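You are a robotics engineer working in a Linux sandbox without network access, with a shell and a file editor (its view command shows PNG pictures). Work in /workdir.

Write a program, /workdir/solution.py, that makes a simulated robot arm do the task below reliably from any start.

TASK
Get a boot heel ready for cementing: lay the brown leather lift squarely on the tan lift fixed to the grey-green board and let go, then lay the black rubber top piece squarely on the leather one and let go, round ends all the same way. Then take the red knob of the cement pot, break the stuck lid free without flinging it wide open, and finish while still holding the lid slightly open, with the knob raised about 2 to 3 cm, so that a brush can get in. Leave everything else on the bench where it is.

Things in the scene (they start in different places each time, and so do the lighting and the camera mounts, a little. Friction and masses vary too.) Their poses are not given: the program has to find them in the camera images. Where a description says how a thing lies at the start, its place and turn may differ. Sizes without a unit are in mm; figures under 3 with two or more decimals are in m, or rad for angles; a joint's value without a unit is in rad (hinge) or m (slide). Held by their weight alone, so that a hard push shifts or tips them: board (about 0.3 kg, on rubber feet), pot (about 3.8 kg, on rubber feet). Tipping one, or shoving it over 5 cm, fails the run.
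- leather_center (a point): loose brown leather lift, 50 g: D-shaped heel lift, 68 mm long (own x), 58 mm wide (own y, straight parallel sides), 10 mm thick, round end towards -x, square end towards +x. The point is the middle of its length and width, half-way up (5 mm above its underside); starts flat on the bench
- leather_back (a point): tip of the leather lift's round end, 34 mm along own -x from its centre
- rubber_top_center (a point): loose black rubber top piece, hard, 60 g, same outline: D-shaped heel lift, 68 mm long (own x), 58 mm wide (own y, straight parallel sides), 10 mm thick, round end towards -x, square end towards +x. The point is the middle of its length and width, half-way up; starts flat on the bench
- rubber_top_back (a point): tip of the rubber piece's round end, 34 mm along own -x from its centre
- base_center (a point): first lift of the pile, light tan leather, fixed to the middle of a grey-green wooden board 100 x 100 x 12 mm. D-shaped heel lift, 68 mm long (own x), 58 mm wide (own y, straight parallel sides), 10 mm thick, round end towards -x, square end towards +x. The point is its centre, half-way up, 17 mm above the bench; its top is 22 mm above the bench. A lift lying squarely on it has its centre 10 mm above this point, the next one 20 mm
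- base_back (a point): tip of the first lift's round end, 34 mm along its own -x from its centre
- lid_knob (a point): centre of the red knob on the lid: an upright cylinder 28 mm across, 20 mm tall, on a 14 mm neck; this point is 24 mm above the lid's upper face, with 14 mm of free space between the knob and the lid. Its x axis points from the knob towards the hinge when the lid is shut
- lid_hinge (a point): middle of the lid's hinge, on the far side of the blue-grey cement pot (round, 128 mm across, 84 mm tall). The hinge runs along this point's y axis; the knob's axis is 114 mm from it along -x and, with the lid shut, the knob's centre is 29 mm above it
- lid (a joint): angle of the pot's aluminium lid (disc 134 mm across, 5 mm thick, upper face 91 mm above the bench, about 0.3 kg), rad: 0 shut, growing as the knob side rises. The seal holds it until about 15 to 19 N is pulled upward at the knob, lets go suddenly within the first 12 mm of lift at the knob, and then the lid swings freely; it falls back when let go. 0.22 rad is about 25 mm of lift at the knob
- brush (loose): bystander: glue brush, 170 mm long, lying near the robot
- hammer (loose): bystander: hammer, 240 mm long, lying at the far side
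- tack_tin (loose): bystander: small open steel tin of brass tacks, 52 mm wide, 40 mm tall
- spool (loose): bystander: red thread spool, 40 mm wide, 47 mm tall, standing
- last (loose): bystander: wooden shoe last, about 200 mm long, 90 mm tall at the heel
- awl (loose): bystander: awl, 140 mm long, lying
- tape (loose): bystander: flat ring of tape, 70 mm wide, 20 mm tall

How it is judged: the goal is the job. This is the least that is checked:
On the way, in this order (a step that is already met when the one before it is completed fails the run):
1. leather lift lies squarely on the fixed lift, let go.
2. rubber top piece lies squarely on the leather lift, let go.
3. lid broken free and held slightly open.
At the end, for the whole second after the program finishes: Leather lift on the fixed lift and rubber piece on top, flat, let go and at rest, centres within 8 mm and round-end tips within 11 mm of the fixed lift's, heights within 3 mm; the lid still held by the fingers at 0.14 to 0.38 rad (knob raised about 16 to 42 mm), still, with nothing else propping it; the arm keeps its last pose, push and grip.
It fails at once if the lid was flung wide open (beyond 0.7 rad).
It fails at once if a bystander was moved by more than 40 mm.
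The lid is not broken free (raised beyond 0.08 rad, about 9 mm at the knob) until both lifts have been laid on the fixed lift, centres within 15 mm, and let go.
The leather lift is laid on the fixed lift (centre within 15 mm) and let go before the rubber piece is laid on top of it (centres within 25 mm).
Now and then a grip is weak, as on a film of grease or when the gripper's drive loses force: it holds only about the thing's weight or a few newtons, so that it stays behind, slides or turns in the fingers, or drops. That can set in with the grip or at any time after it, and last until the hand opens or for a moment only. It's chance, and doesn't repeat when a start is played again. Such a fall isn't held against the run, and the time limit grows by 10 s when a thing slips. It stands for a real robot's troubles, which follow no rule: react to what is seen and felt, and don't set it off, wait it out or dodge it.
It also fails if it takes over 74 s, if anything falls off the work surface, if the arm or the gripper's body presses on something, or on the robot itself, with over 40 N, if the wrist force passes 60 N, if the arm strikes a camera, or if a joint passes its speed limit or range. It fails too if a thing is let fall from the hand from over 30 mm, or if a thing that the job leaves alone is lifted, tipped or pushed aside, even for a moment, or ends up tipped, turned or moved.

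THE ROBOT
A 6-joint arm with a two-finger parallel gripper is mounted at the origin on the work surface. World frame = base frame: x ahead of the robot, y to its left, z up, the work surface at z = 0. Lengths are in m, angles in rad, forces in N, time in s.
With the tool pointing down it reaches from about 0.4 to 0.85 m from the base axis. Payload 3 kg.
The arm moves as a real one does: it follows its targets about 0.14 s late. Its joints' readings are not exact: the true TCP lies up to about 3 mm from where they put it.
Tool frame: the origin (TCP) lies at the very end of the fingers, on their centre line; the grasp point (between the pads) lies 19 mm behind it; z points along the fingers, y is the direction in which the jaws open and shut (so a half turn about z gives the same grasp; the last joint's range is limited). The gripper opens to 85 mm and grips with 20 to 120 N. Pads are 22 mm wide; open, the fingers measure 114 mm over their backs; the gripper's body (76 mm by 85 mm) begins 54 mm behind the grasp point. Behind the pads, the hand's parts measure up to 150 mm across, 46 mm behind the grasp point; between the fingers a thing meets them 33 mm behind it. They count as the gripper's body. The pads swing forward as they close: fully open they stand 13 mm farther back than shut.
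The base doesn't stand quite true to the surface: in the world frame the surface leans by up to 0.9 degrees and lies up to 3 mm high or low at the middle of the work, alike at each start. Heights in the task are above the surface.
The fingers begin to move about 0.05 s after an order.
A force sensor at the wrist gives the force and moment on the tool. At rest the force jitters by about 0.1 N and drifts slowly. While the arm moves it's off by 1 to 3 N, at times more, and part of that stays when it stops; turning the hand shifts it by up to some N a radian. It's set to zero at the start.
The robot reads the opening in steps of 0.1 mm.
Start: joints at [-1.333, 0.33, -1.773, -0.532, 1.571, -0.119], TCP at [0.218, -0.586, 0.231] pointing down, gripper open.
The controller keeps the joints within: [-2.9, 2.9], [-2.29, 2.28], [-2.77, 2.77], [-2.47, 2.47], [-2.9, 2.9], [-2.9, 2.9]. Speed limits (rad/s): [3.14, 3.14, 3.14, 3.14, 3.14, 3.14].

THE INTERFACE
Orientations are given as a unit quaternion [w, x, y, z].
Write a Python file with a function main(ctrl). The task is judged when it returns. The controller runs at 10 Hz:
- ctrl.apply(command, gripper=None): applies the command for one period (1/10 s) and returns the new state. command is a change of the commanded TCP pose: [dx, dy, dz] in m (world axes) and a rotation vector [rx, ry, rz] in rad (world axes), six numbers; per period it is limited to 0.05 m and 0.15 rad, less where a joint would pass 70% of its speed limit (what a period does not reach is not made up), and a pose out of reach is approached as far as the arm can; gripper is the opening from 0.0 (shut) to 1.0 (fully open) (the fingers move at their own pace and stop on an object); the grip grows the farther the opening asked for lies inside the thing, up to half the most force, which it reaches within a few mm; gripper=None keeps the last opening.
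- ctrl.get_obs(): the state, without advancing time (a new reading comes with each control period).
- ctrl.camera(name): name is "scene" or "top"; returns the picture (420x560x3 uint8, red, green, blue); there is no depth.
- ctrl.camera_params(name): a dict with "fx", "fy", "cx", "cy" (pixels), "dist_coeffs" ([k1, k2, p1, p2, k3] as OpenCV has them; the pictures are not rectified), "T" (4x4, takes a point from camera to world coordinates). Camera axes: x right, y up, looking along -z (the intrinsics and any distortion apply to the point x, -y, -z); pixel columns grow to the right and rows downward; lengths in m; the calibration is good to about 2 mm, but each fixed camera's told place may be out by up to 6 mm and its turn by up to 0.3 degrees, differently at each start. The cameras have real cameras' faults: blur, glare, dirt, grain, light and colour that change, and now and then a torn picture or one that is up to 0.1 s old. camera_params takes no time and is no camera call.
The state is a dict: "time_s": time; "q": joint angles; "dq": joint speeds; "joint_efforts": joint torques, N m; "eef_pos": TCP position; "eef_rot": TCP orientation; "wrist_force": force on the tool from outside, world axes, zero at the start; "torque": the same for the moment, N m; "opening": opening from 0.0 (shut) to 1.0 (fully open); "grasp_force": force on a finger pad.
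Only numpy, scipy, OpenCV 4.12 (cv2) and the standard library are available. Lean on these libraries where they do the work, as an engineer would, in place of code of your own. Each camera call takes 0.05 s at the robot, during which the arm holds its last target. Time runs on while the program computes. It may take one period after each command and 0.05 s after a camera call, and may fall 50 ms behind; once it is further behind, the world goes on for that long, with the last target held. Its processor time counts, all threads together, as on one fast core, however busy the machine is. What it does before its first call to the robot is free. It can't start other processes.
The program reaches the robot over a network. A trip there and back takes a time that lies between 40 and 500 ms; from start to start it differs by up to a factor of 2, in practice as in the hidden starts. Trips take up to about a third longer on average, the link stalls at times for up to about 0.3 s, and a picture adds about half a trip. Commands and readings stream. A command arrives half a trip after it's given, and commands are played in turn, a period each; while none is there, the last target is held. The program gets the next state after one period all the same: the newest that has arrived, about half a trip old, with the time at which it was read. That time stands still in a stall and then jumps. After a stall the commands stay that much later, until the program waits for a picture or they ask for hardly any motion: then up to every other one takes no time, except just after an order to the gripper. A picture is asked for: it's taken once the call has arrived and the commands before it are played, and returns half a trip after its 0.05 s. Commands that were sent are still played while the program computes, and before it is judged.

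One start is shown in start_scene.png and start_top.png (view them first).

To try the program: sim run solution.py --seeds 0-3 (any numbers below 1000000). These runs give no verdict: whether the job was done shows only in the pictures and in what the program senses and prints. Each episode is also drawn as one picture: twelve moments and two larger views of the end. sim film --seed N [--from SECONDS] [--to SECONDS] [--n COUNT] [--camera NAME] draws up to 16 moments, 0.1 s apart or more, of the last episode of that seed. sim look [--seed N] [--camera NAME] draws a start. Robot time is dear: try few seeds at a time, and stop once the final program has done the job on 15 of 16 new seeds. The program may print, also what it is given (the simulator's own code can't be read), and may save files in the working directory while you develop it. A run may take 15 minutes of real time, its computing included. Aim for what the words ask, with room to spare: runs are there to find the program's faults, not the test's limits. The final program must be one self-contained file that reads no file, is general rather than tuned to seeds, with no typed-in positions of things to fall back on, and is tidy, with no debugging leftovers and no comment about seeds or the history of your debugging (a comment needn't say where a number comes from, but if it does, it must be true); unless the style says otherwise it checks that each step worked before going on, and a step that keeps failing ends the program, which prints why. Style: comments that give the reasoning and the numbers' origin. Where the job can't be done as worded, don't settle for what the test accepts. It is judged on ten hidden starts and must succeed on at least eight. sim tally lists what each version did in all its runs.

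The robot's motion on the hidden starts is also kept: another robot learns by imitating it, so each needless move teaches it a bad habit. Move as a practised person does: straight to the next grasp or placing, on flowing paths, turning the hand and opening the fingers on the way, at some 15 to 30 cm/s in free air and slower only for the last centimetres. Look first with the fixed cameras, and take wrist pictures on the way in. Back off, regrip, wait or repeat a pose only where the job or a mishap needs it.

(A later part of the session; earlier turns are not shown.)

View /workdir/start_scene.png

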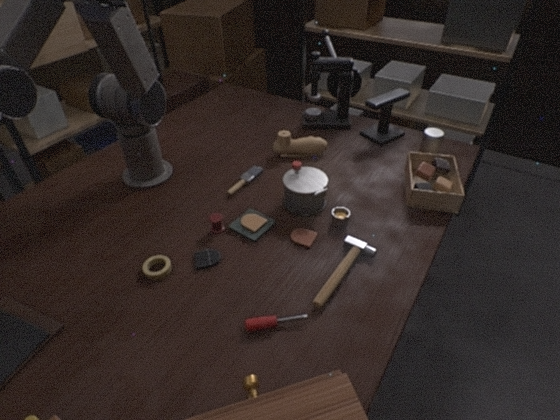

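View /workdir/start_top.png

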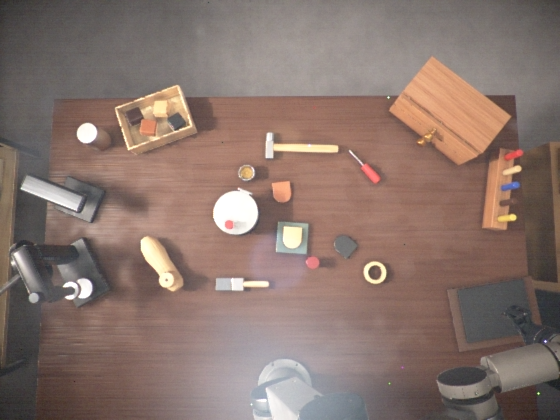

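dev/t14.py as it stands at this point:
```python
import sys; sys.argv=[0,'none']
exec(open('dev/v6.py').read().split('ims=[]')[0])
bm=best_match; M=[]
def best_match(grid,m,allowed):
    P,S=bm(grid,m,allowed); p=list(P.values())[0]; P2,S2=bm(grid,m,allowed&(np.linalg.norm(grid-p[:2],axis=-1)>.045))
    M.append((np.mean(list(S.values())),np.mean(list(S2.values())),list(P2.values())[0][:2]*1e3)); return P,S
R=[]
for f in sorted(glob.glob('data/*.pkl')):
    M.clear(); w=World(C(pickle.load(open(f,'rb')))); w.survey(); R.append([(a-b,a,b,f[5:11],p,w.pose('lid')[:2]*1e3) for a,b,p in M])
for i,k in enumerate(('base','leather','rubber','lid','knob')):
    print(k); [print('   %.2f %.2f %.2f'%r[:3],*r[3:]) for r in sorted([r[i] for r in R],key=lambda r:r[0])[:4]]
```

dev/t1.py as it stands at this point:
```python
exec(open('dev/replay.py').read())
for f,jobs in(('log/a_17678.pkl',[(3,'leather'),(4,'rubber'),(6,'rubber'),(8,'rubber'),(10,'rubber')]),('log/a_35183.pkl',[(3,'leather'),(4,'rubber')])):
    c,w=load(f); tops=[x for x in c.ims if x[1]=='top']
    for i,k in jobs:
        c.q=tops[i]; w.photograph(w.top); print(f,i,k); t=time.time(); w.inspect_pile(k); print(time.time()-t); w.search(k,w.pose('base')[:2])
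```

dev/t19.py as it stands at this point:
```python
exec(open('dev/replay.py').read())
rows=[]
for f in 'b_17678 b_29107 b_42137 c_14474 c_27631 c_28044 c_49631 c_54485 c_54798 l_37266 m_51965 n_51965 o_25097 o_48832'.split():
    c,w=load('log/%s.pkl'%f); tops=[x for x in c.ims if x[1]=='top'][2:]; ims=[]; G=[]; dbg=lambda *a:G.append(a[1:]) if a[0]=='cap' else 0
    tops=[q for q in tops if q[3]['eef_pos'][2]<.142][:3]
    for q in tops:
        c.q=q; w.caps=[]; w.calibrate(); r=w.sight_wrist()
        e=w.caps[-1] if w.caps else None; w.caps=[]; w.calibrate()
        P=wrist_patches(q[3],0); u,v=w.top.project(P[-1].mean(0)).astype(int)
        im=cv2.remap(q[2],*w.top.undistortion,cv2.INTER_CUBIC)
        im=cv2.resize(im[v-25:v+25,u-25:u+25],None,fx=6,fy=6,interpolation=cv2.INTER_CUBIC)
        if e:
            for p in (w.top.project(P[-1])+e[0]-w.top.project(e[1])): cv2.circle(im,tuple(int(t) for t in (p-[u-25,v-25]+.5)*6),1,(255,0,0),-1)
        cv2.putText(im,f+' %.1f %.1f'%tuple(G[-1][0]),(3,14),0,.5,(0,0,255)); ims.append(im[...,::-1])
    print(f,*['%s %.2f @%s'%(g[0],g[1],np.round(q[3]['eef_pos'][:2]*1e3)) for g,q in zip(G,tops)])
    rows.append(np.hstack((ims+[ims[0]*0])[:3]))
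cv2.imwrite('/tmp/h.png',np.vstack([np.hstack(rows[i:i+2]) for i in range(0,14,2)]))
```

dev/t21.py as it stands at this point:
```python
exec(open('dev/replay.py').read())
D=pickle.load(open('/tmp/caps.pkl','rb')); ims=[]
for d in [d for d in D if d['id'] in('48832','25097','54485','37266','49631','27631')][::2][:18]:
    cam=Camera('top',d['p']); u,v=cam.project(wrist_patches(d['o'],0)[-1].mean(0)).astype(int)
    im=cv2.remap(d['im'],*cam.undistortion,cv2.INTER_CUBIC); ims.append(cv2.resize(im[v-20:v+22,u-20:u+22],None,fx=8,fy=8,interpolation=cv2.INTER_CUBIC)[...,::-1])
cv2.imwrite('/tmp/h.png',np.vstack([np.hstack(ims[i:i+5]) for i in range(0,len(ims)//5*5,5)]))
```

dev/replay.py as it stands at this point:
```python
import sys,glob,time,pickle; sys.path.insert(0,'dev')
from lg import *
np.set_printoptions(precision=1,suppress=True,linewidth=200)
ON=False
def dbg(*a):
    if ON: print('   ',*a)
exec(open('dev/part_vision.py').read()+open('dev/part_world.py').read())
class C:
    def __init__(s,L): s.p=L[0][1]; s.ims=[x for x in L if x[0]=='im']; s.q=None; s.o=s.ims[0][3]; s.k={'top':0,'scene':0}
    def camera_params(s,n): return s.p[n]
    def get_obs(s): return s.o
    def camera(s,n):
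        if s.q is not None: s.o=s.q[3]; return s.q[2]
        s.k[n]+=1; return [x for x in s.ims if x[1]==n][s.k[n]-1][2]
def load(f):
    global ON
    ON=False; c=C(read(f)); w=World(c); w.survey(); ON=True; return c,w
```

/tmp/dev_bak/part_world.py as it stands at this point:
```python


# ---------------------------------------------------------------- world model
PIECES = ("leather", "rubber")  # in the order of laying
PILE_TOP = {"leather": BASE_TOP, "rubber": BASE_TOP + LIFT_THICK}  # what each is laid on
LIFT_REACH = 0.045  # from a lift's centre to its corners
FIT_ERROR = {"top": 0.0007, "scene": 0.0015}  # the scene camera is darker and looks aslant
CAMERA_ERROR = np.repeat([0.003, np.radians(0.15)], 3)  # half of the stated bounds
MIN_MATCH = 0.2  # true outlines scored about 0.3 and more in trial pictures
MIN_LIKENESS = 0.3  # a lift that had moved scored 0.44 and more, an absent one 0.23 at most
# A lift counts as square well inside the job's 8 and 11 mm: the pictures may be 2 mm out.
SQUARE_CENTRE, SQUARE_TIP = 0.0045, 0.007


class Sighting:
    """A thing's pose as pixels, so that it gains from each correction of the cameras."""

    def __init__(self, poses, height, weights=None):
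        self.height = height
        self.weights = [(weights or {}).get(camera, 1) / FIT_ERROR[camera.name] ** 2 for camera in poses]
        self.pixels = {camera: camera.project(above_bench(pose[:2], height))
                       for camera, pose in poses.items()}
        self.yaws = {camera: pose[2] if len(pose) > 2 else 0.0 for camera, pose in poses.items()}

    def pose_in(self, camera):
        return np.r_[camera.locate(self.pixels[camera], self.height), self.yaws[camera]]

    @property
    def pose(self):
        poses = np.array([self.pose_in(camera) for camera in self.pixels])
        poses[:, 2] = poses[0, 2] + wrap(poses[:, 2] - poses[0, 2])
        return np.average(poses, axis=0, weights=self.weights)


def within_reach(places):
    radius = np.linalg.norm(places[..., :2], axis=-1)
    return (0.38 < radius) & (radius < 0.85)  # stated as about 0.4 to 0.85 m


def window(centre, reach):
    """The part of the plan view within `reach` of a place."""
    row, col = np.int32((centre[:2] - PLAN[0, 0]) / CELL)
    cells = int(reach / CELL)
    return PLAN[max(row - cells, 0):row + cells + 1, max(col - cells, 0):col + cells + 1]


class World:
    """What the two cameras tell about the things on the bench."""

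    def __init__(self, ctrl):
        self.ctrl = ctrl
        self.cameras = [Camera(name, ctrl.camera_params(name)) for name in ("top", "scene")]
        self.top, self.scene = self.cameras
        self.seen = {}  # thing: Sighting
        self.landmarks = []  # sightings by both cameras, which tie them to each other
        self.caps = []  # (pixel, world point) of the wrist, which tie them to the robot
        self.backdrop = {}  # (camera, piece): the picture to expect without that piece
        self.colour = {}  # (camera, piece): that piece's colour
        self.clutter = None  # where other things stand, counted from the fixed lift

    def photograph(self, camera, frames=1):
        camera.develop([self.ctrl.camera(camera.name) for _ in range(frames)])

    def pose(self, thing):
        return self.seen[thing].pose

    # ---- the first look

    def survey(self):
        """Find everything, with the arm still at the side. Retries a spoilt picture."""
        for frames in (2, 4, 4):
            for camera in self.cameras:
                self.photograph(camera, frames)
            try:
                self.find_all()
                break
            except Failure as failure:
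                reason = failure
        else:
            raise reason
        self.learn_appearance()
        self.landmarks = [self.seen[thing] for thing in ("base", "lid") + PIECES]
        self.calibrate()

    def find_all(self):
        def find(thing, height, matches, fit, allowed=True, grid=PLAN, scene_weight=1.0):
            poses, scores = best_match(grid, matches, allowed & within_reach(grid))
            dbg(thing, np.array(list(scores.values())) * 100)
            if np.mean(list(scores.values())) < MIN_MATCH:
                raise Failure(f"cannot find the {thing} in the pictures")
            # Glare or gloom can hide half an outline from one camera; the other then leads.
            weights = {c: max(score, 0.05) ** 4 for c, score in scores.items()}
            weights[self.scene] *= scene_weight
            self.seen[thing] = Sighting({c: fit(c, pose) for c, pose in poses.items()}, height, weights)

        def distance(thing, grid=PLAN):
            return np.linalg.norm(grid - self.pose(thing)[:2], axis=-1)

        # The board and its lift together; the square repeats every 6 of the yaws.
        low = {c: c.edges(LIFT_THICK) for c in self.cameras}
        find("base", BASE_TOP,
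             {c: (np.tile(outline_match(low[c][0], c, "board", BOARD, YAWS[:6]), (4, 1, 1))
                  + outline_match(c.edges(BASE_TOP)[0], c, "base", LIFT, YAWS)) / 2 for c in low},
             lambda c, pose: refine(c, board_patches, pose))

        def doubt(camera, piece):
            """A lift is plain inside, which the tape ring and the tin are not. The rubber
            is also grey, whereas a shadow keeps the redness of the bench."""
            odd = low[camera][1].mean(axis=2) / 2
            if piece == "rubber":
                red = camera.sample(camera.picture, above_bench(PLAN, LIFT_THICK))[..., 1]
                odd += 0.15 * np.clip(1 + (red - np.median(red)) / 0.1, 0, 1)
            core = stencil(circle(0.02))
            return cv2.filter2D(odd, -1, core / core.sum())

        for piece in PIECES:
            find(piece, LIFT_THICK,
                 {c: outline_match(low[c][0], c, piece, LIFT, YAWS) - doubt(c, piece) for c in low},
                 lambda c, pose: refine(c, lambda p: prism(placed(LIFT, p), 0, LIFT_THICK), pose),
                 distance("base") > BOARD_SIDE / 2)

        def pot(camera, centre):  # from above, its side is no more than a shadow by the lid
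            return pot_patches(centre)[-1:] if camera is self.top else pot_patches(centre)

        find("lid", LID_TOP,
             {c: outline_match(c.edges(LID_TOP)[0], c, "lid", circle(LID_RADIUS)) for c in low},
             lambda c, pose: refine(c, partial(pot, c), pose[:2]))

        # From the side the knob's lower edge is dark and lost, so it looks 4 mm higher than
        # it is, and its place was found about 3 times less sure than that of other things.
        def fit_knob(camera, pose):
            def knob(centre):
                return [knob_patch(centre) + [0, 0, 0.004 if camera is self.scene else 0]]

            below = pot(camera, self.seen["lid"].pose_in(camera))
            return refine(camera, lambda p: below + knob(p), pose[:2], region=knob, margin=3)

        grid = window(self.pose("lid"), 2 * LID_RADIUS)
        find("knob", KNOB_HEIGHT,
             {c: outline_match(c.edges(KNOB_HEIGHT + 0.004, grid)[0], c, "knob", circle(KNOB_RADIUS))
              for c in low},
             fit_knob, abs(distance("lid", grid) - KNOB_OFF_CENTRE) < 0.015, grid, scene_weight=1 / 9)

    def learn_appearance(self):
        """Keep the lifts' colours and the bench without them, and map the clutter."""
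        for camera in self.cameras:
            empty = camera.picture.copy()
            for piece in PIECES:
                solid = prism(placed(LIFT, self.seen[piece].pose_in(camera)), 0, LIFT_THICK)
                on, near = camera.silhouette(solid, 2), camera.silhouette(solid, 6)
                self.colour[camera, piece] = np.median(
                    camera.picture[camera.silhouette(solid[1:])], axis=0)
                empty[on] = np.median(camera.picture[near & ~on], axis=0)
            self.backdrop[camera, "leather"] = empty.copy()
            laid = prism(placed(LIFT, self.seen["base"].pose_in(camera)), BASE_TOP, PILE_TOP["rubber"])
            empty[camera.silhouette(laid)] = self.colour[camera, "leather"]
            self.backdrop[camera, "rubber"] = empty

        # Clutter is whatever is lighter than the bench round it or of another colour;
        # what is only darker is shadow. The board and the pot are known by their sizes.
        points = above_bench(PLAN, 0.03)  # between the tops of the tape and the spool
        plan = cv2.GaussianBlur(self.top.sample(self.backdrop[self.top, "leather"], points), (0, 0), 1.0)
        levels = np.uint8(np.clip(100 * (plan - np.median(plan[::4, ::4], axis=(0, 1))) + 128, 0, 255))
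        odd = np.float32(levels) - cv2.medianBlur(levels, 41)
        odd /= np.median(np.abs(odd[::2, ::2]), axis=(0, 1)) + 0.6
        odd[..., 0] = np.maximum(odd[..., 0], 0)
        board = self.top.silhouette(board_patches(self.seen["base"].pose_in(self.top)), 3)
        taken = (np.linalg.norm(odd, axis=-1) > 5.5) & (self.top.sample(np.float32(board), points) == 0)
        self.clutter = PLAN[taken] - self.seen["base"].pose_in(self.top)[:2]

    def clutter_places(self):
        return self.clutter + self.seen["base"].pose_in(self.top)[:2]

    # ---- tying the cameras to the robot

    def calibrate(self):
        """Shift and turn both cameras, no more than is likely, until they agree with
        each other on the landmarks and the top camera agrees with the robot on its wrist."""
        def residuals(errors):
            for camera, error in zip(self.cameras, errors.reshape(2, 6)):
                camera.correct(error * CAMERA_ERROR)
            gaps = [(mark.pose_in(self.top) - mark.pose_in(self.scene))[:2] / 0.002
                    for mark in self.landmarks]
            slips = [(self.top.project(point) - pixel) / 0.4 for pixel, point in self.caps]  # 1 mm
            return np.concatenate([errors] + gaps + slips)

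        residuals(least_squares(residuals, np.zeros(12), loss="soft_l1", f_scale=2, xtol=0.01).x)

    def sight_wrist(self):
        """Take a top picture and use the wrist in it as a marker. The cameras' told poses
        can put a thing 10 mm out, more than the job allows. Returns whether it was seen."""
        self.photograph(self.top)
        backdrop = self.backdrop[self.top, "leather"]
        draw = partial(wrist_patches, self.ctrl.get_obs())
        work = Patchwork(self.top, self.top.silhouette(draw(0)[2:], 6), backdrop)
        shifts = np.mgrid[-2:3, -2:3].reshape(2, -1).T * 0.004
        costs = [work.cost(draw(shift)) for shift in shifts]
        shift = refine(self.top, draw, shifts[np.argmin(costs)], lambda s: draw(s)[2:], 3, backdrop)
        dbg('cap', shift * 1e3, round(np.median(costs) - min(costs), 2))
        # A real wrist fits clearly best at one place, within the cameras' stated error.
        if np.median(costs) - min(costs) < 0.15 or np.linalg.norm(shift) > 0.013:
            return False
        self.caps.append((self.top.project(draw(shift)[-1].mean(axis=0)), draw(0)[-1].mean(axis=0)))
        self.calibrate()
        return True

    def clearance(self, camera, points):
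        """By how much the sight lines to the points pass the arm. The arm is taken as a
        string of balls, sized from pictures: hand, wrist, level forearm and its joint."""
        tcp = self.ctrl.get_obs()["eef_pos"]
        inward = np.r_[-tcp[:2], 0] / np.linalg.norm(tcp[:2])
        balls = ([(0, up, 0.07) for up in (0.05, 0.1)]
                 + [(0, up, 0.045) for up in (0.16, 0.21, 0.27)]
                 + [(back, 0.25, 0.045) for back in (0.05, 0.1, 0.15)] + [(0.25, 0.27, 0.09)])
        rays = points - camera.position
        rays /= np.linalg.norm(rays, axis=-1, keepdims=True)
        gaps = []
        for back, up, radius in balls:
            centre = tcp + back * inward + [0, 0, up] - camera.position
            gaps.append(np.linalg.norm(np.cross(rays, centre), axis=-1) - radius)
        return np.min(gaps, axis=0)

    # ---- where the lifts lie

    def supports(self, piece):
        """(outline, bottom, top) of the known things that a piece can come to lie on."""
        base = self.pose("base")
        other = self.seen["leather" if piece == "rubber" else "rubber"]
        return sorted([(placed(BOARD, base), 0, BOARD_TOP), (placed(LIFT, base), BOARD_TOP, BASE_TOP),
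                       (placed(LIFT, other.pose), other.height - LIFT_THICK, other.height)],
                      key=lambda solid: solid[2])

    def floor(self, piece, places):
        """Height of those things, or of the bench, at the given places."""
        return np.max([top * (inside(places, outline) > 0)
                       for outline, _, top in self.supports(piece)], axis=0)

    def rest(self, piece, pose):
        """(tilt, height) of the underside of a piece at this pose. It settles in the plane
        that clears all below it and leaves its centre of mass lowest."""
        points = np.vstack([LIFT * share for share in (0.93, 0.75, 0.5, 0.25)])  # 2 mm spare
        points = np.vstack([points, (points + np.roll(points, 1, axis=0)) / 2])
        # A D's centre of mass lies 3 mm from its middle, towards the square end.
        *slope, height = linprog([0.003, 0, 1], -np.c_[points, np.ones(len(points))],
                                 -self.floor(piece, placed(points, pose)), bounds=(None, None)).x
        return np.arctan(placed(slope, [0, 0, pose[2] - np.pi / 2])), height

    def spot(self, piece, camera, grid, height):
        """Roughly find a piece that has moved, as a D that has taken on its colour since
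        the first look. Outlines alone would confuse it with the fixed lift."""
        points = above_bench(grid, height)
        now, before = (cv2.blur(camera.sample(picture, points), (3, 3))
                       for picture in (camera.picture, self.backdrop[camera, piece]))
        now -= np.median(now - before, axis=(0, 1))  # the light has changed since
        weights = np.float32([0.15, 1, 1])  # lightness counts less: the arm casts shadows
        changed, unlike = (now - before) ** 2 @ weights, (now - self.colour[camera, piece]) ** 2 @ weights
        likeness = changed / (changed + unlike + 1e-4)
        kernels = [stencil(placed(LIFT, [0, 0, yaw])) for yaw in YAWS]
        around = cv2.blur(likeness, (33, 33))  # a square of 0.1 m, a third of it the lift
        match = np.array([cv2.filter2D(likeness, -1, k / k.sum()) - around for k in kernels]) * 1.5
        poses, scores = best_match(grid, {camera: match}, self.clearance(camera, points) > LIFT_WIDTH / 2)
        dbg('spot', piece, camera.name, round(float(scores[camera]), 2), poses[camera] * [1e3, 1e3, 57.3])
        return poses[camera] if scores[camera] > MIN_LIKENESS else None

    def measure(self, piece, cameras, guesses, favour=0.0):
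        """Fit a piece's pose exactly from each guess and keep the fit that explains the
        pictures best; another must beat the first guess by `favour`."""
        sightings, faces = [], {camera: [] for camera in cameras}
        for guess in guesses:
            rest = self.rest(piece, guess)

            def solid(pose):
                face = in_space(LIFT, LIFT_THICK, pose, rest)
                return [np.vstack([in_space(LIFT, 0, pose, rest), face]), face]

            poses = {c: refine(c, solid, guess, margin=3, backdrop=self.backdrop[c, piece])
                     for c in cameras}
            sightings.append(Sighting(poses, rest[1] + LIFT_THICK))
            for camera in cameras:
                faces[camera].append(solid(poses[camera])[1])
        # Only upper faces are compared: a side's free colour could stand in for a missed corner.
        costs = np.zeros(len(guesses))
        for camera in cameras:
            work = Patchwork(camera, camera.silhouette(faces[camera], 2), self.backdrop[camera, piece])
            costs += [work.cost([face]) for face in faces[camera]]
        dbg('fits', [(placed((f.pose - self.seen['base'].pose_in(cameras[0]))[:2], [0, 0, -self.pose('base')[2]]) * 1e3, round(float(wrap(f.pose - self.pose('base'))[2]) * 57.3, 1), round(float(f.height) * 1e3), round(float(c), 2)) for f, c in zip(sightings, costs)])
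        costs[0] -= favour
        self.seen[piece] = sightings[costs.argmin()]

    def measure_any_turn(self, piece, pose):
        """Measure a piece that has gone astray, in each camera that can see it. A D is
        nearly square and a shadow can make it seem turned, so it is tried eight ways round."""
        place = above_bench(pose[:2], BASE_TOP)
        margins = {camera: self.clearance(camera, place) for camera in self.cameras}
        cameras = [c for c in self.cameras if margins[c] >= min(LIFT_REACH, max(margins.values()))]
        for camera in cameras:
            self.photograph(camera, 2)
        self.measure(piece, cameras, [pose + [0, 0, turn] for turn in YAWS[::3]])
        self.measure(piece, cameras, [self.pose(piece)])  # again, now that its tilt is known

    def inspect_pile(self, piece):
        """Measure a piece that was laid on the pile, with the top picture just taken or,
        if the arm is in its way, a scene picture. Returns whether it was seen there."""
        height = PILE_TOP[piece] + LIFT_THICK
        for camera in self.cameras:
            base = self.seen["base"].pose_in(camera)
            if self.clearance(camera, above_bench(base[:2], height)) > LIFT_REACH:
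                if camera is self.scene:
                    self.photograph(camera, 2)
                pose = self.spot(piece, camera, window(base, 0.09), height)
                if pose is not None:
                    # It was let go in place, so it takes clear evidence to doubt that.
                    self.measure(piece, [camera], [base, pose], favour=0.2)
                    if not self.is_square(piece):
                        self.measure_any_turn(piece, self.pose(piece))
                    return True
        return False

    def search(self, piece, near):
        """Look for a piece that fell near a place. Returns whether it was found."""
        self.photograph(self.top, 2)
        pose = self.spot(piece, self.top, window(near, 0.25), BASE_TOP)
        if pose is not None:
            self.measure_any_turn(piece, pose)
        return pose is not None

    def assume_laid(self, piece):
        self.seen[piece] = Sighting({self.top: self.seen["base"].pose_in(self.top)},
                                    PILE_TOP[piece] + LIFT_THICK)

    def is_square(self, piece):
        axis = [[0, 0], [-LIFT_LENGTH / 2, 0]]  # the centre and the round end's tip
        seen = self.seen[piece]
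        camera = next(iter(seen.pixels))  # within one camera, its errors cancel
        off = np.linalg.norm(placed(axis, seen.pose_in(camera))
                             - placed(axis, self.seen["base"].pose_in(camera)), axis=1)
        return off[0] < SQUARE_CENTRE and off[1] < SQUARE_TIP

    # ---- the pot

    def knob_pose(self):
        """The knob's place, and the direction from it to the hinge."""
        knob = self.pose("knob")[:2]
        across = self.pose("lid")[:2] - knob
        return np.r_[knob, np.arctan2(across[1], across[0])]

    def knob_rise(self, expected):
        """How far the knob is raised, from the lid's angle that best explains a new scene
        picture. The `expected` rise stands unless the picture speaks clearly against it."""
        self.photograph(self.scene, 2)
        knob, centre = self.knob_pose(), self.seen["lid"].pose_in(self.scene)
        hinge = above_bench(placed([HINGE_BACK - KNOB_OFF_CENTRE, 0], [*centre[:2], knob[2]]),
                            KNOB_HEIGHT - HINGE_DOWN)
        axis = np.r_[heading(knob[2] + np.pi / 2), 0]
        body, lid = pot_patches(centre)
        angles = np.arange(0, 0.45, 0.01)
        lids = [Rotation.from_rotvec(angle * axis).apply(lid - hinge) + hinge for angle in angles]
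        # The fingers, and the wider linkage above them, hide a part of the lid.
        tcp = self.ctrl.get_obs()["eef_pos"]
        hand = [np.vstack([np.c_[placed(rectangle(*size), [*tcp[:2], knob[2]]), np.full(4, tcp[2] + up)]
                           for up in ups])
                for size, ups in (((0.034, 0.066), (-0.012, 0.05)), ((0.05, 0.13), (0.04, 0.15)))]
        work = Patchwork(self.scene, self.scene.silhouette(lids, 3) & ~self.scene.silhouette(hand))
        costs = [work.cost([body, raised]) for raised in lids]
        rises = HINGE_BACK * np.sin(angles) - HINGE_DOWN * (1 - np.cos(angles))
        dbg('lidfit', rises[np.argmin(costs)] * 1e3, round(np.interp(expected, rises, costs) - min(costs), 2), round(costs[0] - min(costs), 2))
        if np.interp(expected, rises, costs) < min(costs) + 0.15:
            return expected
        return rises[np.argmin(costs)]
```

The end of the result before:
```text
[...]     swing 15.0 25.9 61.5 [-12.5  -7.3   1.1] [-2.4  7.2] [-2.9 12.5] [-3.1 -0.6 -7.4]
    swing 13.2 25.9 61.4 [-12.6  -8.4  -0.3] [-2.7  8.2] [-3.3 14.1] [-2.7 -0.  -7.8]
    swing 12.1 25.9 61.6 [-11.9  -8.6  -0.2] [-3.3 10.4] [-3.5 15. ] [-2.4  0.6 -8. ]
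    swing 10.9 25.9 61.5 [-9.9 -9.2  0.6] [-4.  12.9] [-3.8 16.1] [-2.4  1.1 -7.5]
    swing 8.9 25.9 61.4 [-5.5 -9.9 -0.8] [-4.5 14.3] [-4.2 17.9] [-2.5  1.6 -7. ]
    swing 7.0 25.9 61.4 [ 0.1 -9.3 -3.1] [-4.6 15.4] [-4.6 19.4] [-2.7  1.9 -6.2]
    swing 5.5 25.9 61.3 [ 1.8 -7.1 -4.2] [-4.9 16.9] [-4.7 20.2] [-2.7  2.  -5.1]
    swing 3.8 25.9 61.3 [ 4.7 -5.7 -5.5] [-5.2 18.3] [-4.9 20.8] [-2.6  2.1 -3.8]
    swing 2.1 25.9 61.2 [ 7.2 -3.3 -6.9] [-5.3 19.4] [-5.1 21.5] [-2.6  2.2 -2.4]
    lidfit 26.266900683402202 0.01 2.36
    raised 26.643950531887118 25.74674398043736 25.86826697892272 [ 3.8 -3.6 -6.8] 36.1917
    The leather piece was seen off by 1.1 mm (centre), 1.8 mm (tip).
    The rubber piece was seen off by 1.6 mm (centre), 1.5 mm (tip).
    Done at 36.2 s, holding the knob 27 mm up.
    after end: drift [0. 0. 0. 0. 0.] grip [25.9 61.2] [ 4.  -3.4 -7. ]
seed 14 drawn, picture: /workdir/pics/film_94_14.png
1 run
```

```bash
cd /workdir && cat > dev/t25.py <<'EOF'
import sys; sys.argv=[0,'none']
exec(open('dev/v6.py').read().split('ims=[]')[0])
for f in sorted(glob.glob('data/*.pkl')):
    c=C(pickle.load(open(f,'rb'))); w=World(c); w.survey(); b=above_bench(w.pose('base')[:2],.032); r=[]
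    for tcp in(np.r_[w.pose('rubber')[:2],.033],np.r_[w.pose('knob')[:2],.137],np.r_[w.pose('rubber')[:2],.075],np.r_[w.pose('rubber')[:2],.11],np.r_[w.pose('base')[:2],.075],np.r_[w.pose('base')[:2],.1]):
        c.get_obs=lambda:{'eef_pos':tcp}; r.append([int(1e3*w.clearance(k,b)) for k in w.cameras])
    if r[0][0]<45 or r[1][0]<45: print(f,r,(w.pose('rubber')-w.pose('base'))[:2]*1e3,'NEITHER' if min(max(r[0]),max(r[1]))<45 else '')
EOF
OMP_NUM_THREADS=1 python3 dev/t25.py
```

```text
data/p011.pkl [[38, -43], [126, 181], [36, -55], [35, -56], [-64, -2], [-62, 15]] [  92.3 -105.9] NEITHER
data/p018.pkl [[19, -1], [59, 156], [14, 0], [10, -1], [-58, 2], [-55, 21]] [137.3 -89.5] NEITHER
data/p020.pkl [[26, -18], [211, 299], [27, -36], [27, -45], [-63, -2], [-61, 15]] [ 132.4 -126.3] NEITHER
data/p022.pkl [[5, 63], [195, 391], [0, 62], [-5, 65], [-56, -3], [-52, 13]] [154.7  47.1] 
data/q21602.pkl [[36, 175], [226, 444], [29, 173], [22, 173], [-51, -2], [-47, 15]] [253.7 123.3] 
data/q21981.pkl [[39, -33], [133, 179], [36, -46], [34, -45], [-61, -1], [-58, 17]] [ 103.8 -115.1] NEITHER
data/q22108.pkl [[44, 80], [350, 451], [39, 92], [36, 105], [-51, -9], [-46, 6]] [ 85.7 112.3] 
data/q25067.pkl [[-35, 127], [260, 363], [-41, 121], [-45, 119], [-56, -4], [-52, 12]] [252.2  27. ] 
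data/q29634.pkl [[13, 3], [132, 174], [11, -6], [9, -4], [-64, 1], [-62, 21]] [ 160.9 -107.3] NEITHER
data/q31620.pkl [[-32, 50], [192, 374], [-33, 46], [-34, 47], [-57, -2], [-54, 15]] [186.3 -19. ] 
data/q32666.pkl [[39, 69], [252, 391], [32, 87], [27, 104], [-50, -9], [-45, 6]] [ 16.9 127.3] 
data/q32835.pkl [[24, 61], [388, 598], [18, 76], [13, 89], [-43, -15], [-36, -1]] [ 41. 114.] 
data/q34473.pkl [[-75, 120], [126, 215], [-76, 121], [-77, 121], [-66, 0], [-65, 18]] [257.3  -4.9] 
data/q45525.pkl [[32, 73], [323, 516], [24, 89], [18, 105], [-51, -4], [-46, 11]] [ 30.4 128.9] 
data/q56340.pkl [[1, 165], [214, 423], [-7, 161], [-14, 157], [-50, -3], [-44, 13]] [301.   72.7] 
data/q56396.pkl [[44, 91], [355, 542], [36, 107], [31, 122], [-46, -11], [-40, 3]] [ 19.3 150.4]
```

```bash
cd /workdir && cat > dev/t26.py <<'EOF'
exec(open('dev/replay.py').read())
ims=[]
for f,i in(('l_24640',3),('c_27631',3),('b_29107',3),('c_54485',3),('o_48832',3),('c_49631',2)):
    c,w=load('log/%s.pkl'%f); q=[x for x in c.ims if x[1]=='top'][i]; c.q=q
    im=cv2.remap(q[2],*w.top.undistortion,cv2.INTER_CUBIC); im=cv2.resize(im,None,fx=2,fy=2)
    P=above_bench(PLAN,.032); cl=w.clearance(w.top,P)
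    for p in w.top.project(P[abs(cl)<.001]): cv2.circle(im,tuple(int(v) for v in p*2+1),1,(255,0,0),-1)
    ims.append(im[250:750,330:830,::-1]); print(q[3]['q'][0],np.arctan2(*q[3]['eef_pos'][1::-1]))
cv2.imwrite('/tmp/h.png',np.vstack([np.hstack(ims[:3]),np.hstack(ims[3:])]))
EOF
OMP_NUM_THREADS=1 python3 dev/t26.py
```

View /tmp/h.png

```text
-0.3124987900562021 -0.19017844463054667
-0.31373848017778905 -0.19946851087545295
-0.7763546369638689 -0.6028793402153948
-0.07133016691114798 0.08322820453547497
-0.014356544361888319 0.1091801869356154
-0.7924248378925977 -0.6293736385624173
```

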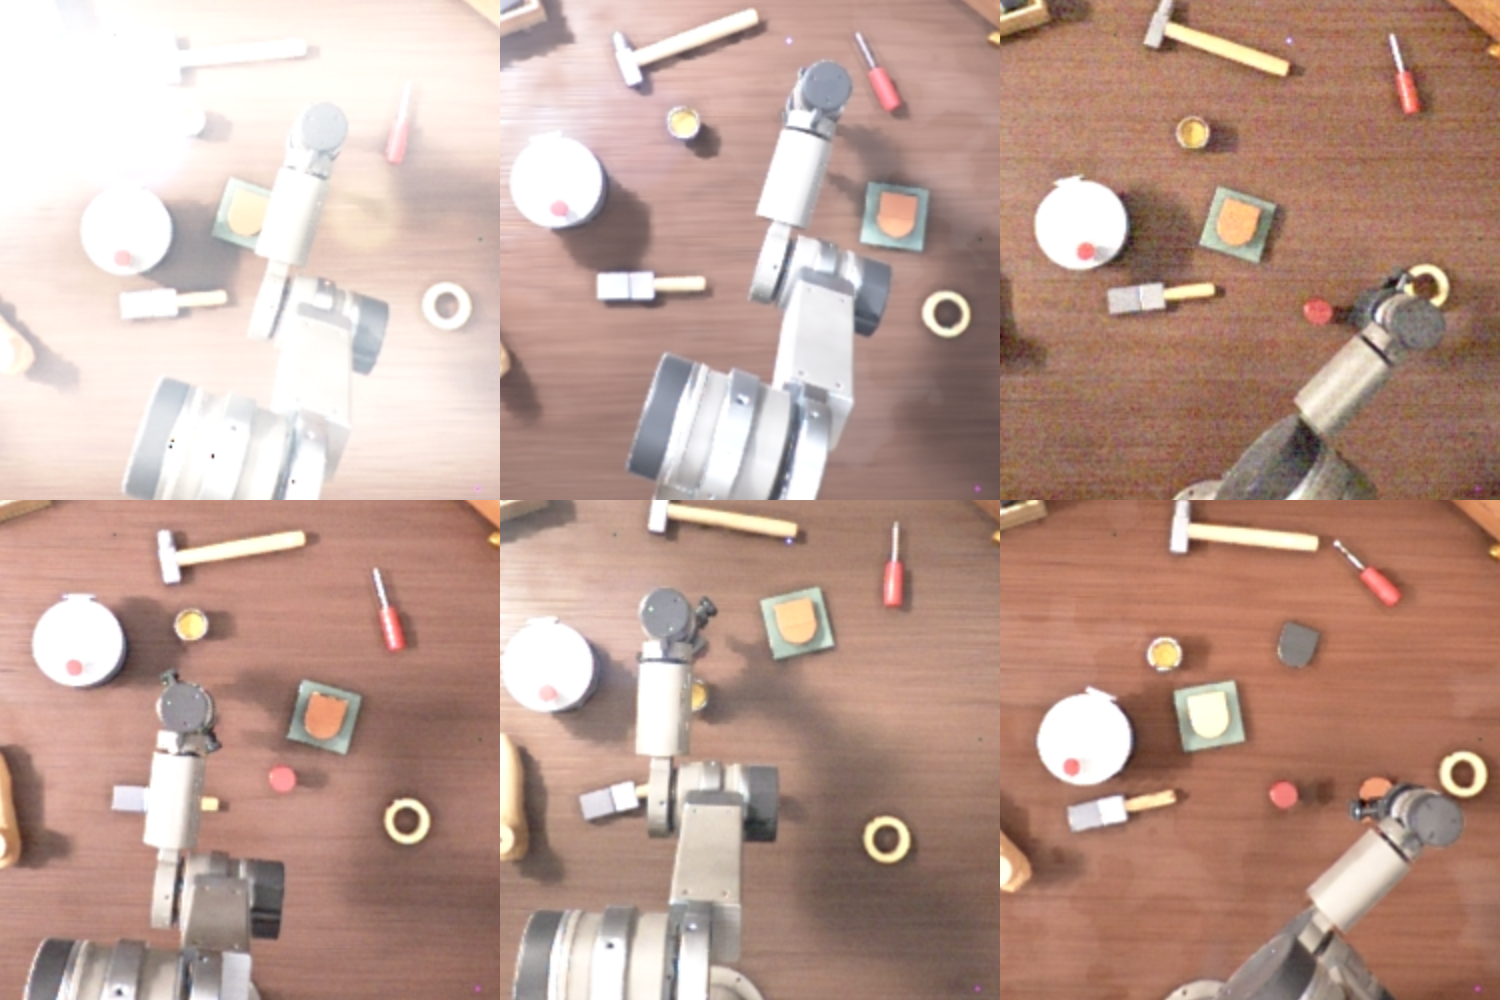

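```bash
cd /workdir && python3 - <<'EOF'
s=open('dev/part_world.py').read()
a=s.index("    def clearance(self"); b=s.index("    # ---- where the lifts lie")
s=s[:a]+'''    def clearance(self, camera, points):
        """By how much the sight lines to the points pass the arm."""
        state = self.ctrl.get_obs()
        centres = Rotation.from_euler("z", state["q"][0]).apply(ARM[:, :3]) + state["eef_pos"]
        rays = points - camera.position
        rays /= np.linalg.norm(rays, axis=-1, keepdims=True)
        return np.min([np.linalg.norm(np.cross(rays, centre - camera.position), axis=-1) - radius
                       for centre, radius in zip(centres, ARM[:, 3])], axis=0)

'''+s[b:]
s=s.replace('''

class Sighting:''','''# The arm as a string of balls, sized from pictures: (ahead, left, up) from the TCP, and radius.
ARM = np.array([(0, 0, up, 0.07) for up in (0.05, 0.1)]  # the hand
               + [(0, 0, up, 0.04) for up in (0.15, 0.19, 0.23, 0.27)]  # the wrist
               + [(-back, 0, 0.23, 0.04) for back in (0.04, 0.08, 0.12, 0.16, 0.2)]  # its link
               + [(-0.245, -right, 0.23, 0.055) for right in (0.02, 0.07, 0.115)]  # the next joint
               + [(-back, -0.075, back, 0.055) for back in (0.3, 0.35, 0.4)])  # the forearm


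class Sighting:''',1)
open('dev/part_world.py','w').write(s)
EOF
cat > dev/t26.py <<'EOF'
exec(open('dev/replay.py').read())
ims=[]
for f,n,i in(('l_24640','top',3),('c_27631','top',3),('b_29107','top',3),('c_54485','top',3),('o_48832','top',3),('l_37266','top',2),('l_24640','scene',2),('o_48832','scene',-1),('k_17678','scene',2)):
    c,w=load('log/%s.pkl'%f); q=[x for x in c.ims if x[1]==n][i]; c.o=q[3]; cam=getattr(w,n)
    im=cv2.remap(q[2],*cam.undistortion,cv2.INTER_CUBIC); im=cv2.resize(im,None,fx=2,fy=2)
    if n=='scene': im=np.uint8(255*(im/255)**.5)
    P=np.stack(np.mgrid[-.8:1:.003,-.6:1.4:.003],-1); P=above_bench(P,.032); cl=w.clearance(cam,P)
    for p in cam.project(P[abs(cl)<.001]): cv2.circle(im,tuple(int(v) for v in p*2+1),1,(255,0,0),-1)
    ims.append(im[250:750,330:830,::-1] if n=='top' else im[:500,200:700,::-1])
cv2.imwrite('/tmp/h.png',np.vstack([np.hstack(ims[i:i+3]) for i in(0,3,6)]))
EOF
OMP_NUM_THREADS=1 python3 dev/t26.py
```

View /tmp/h.png

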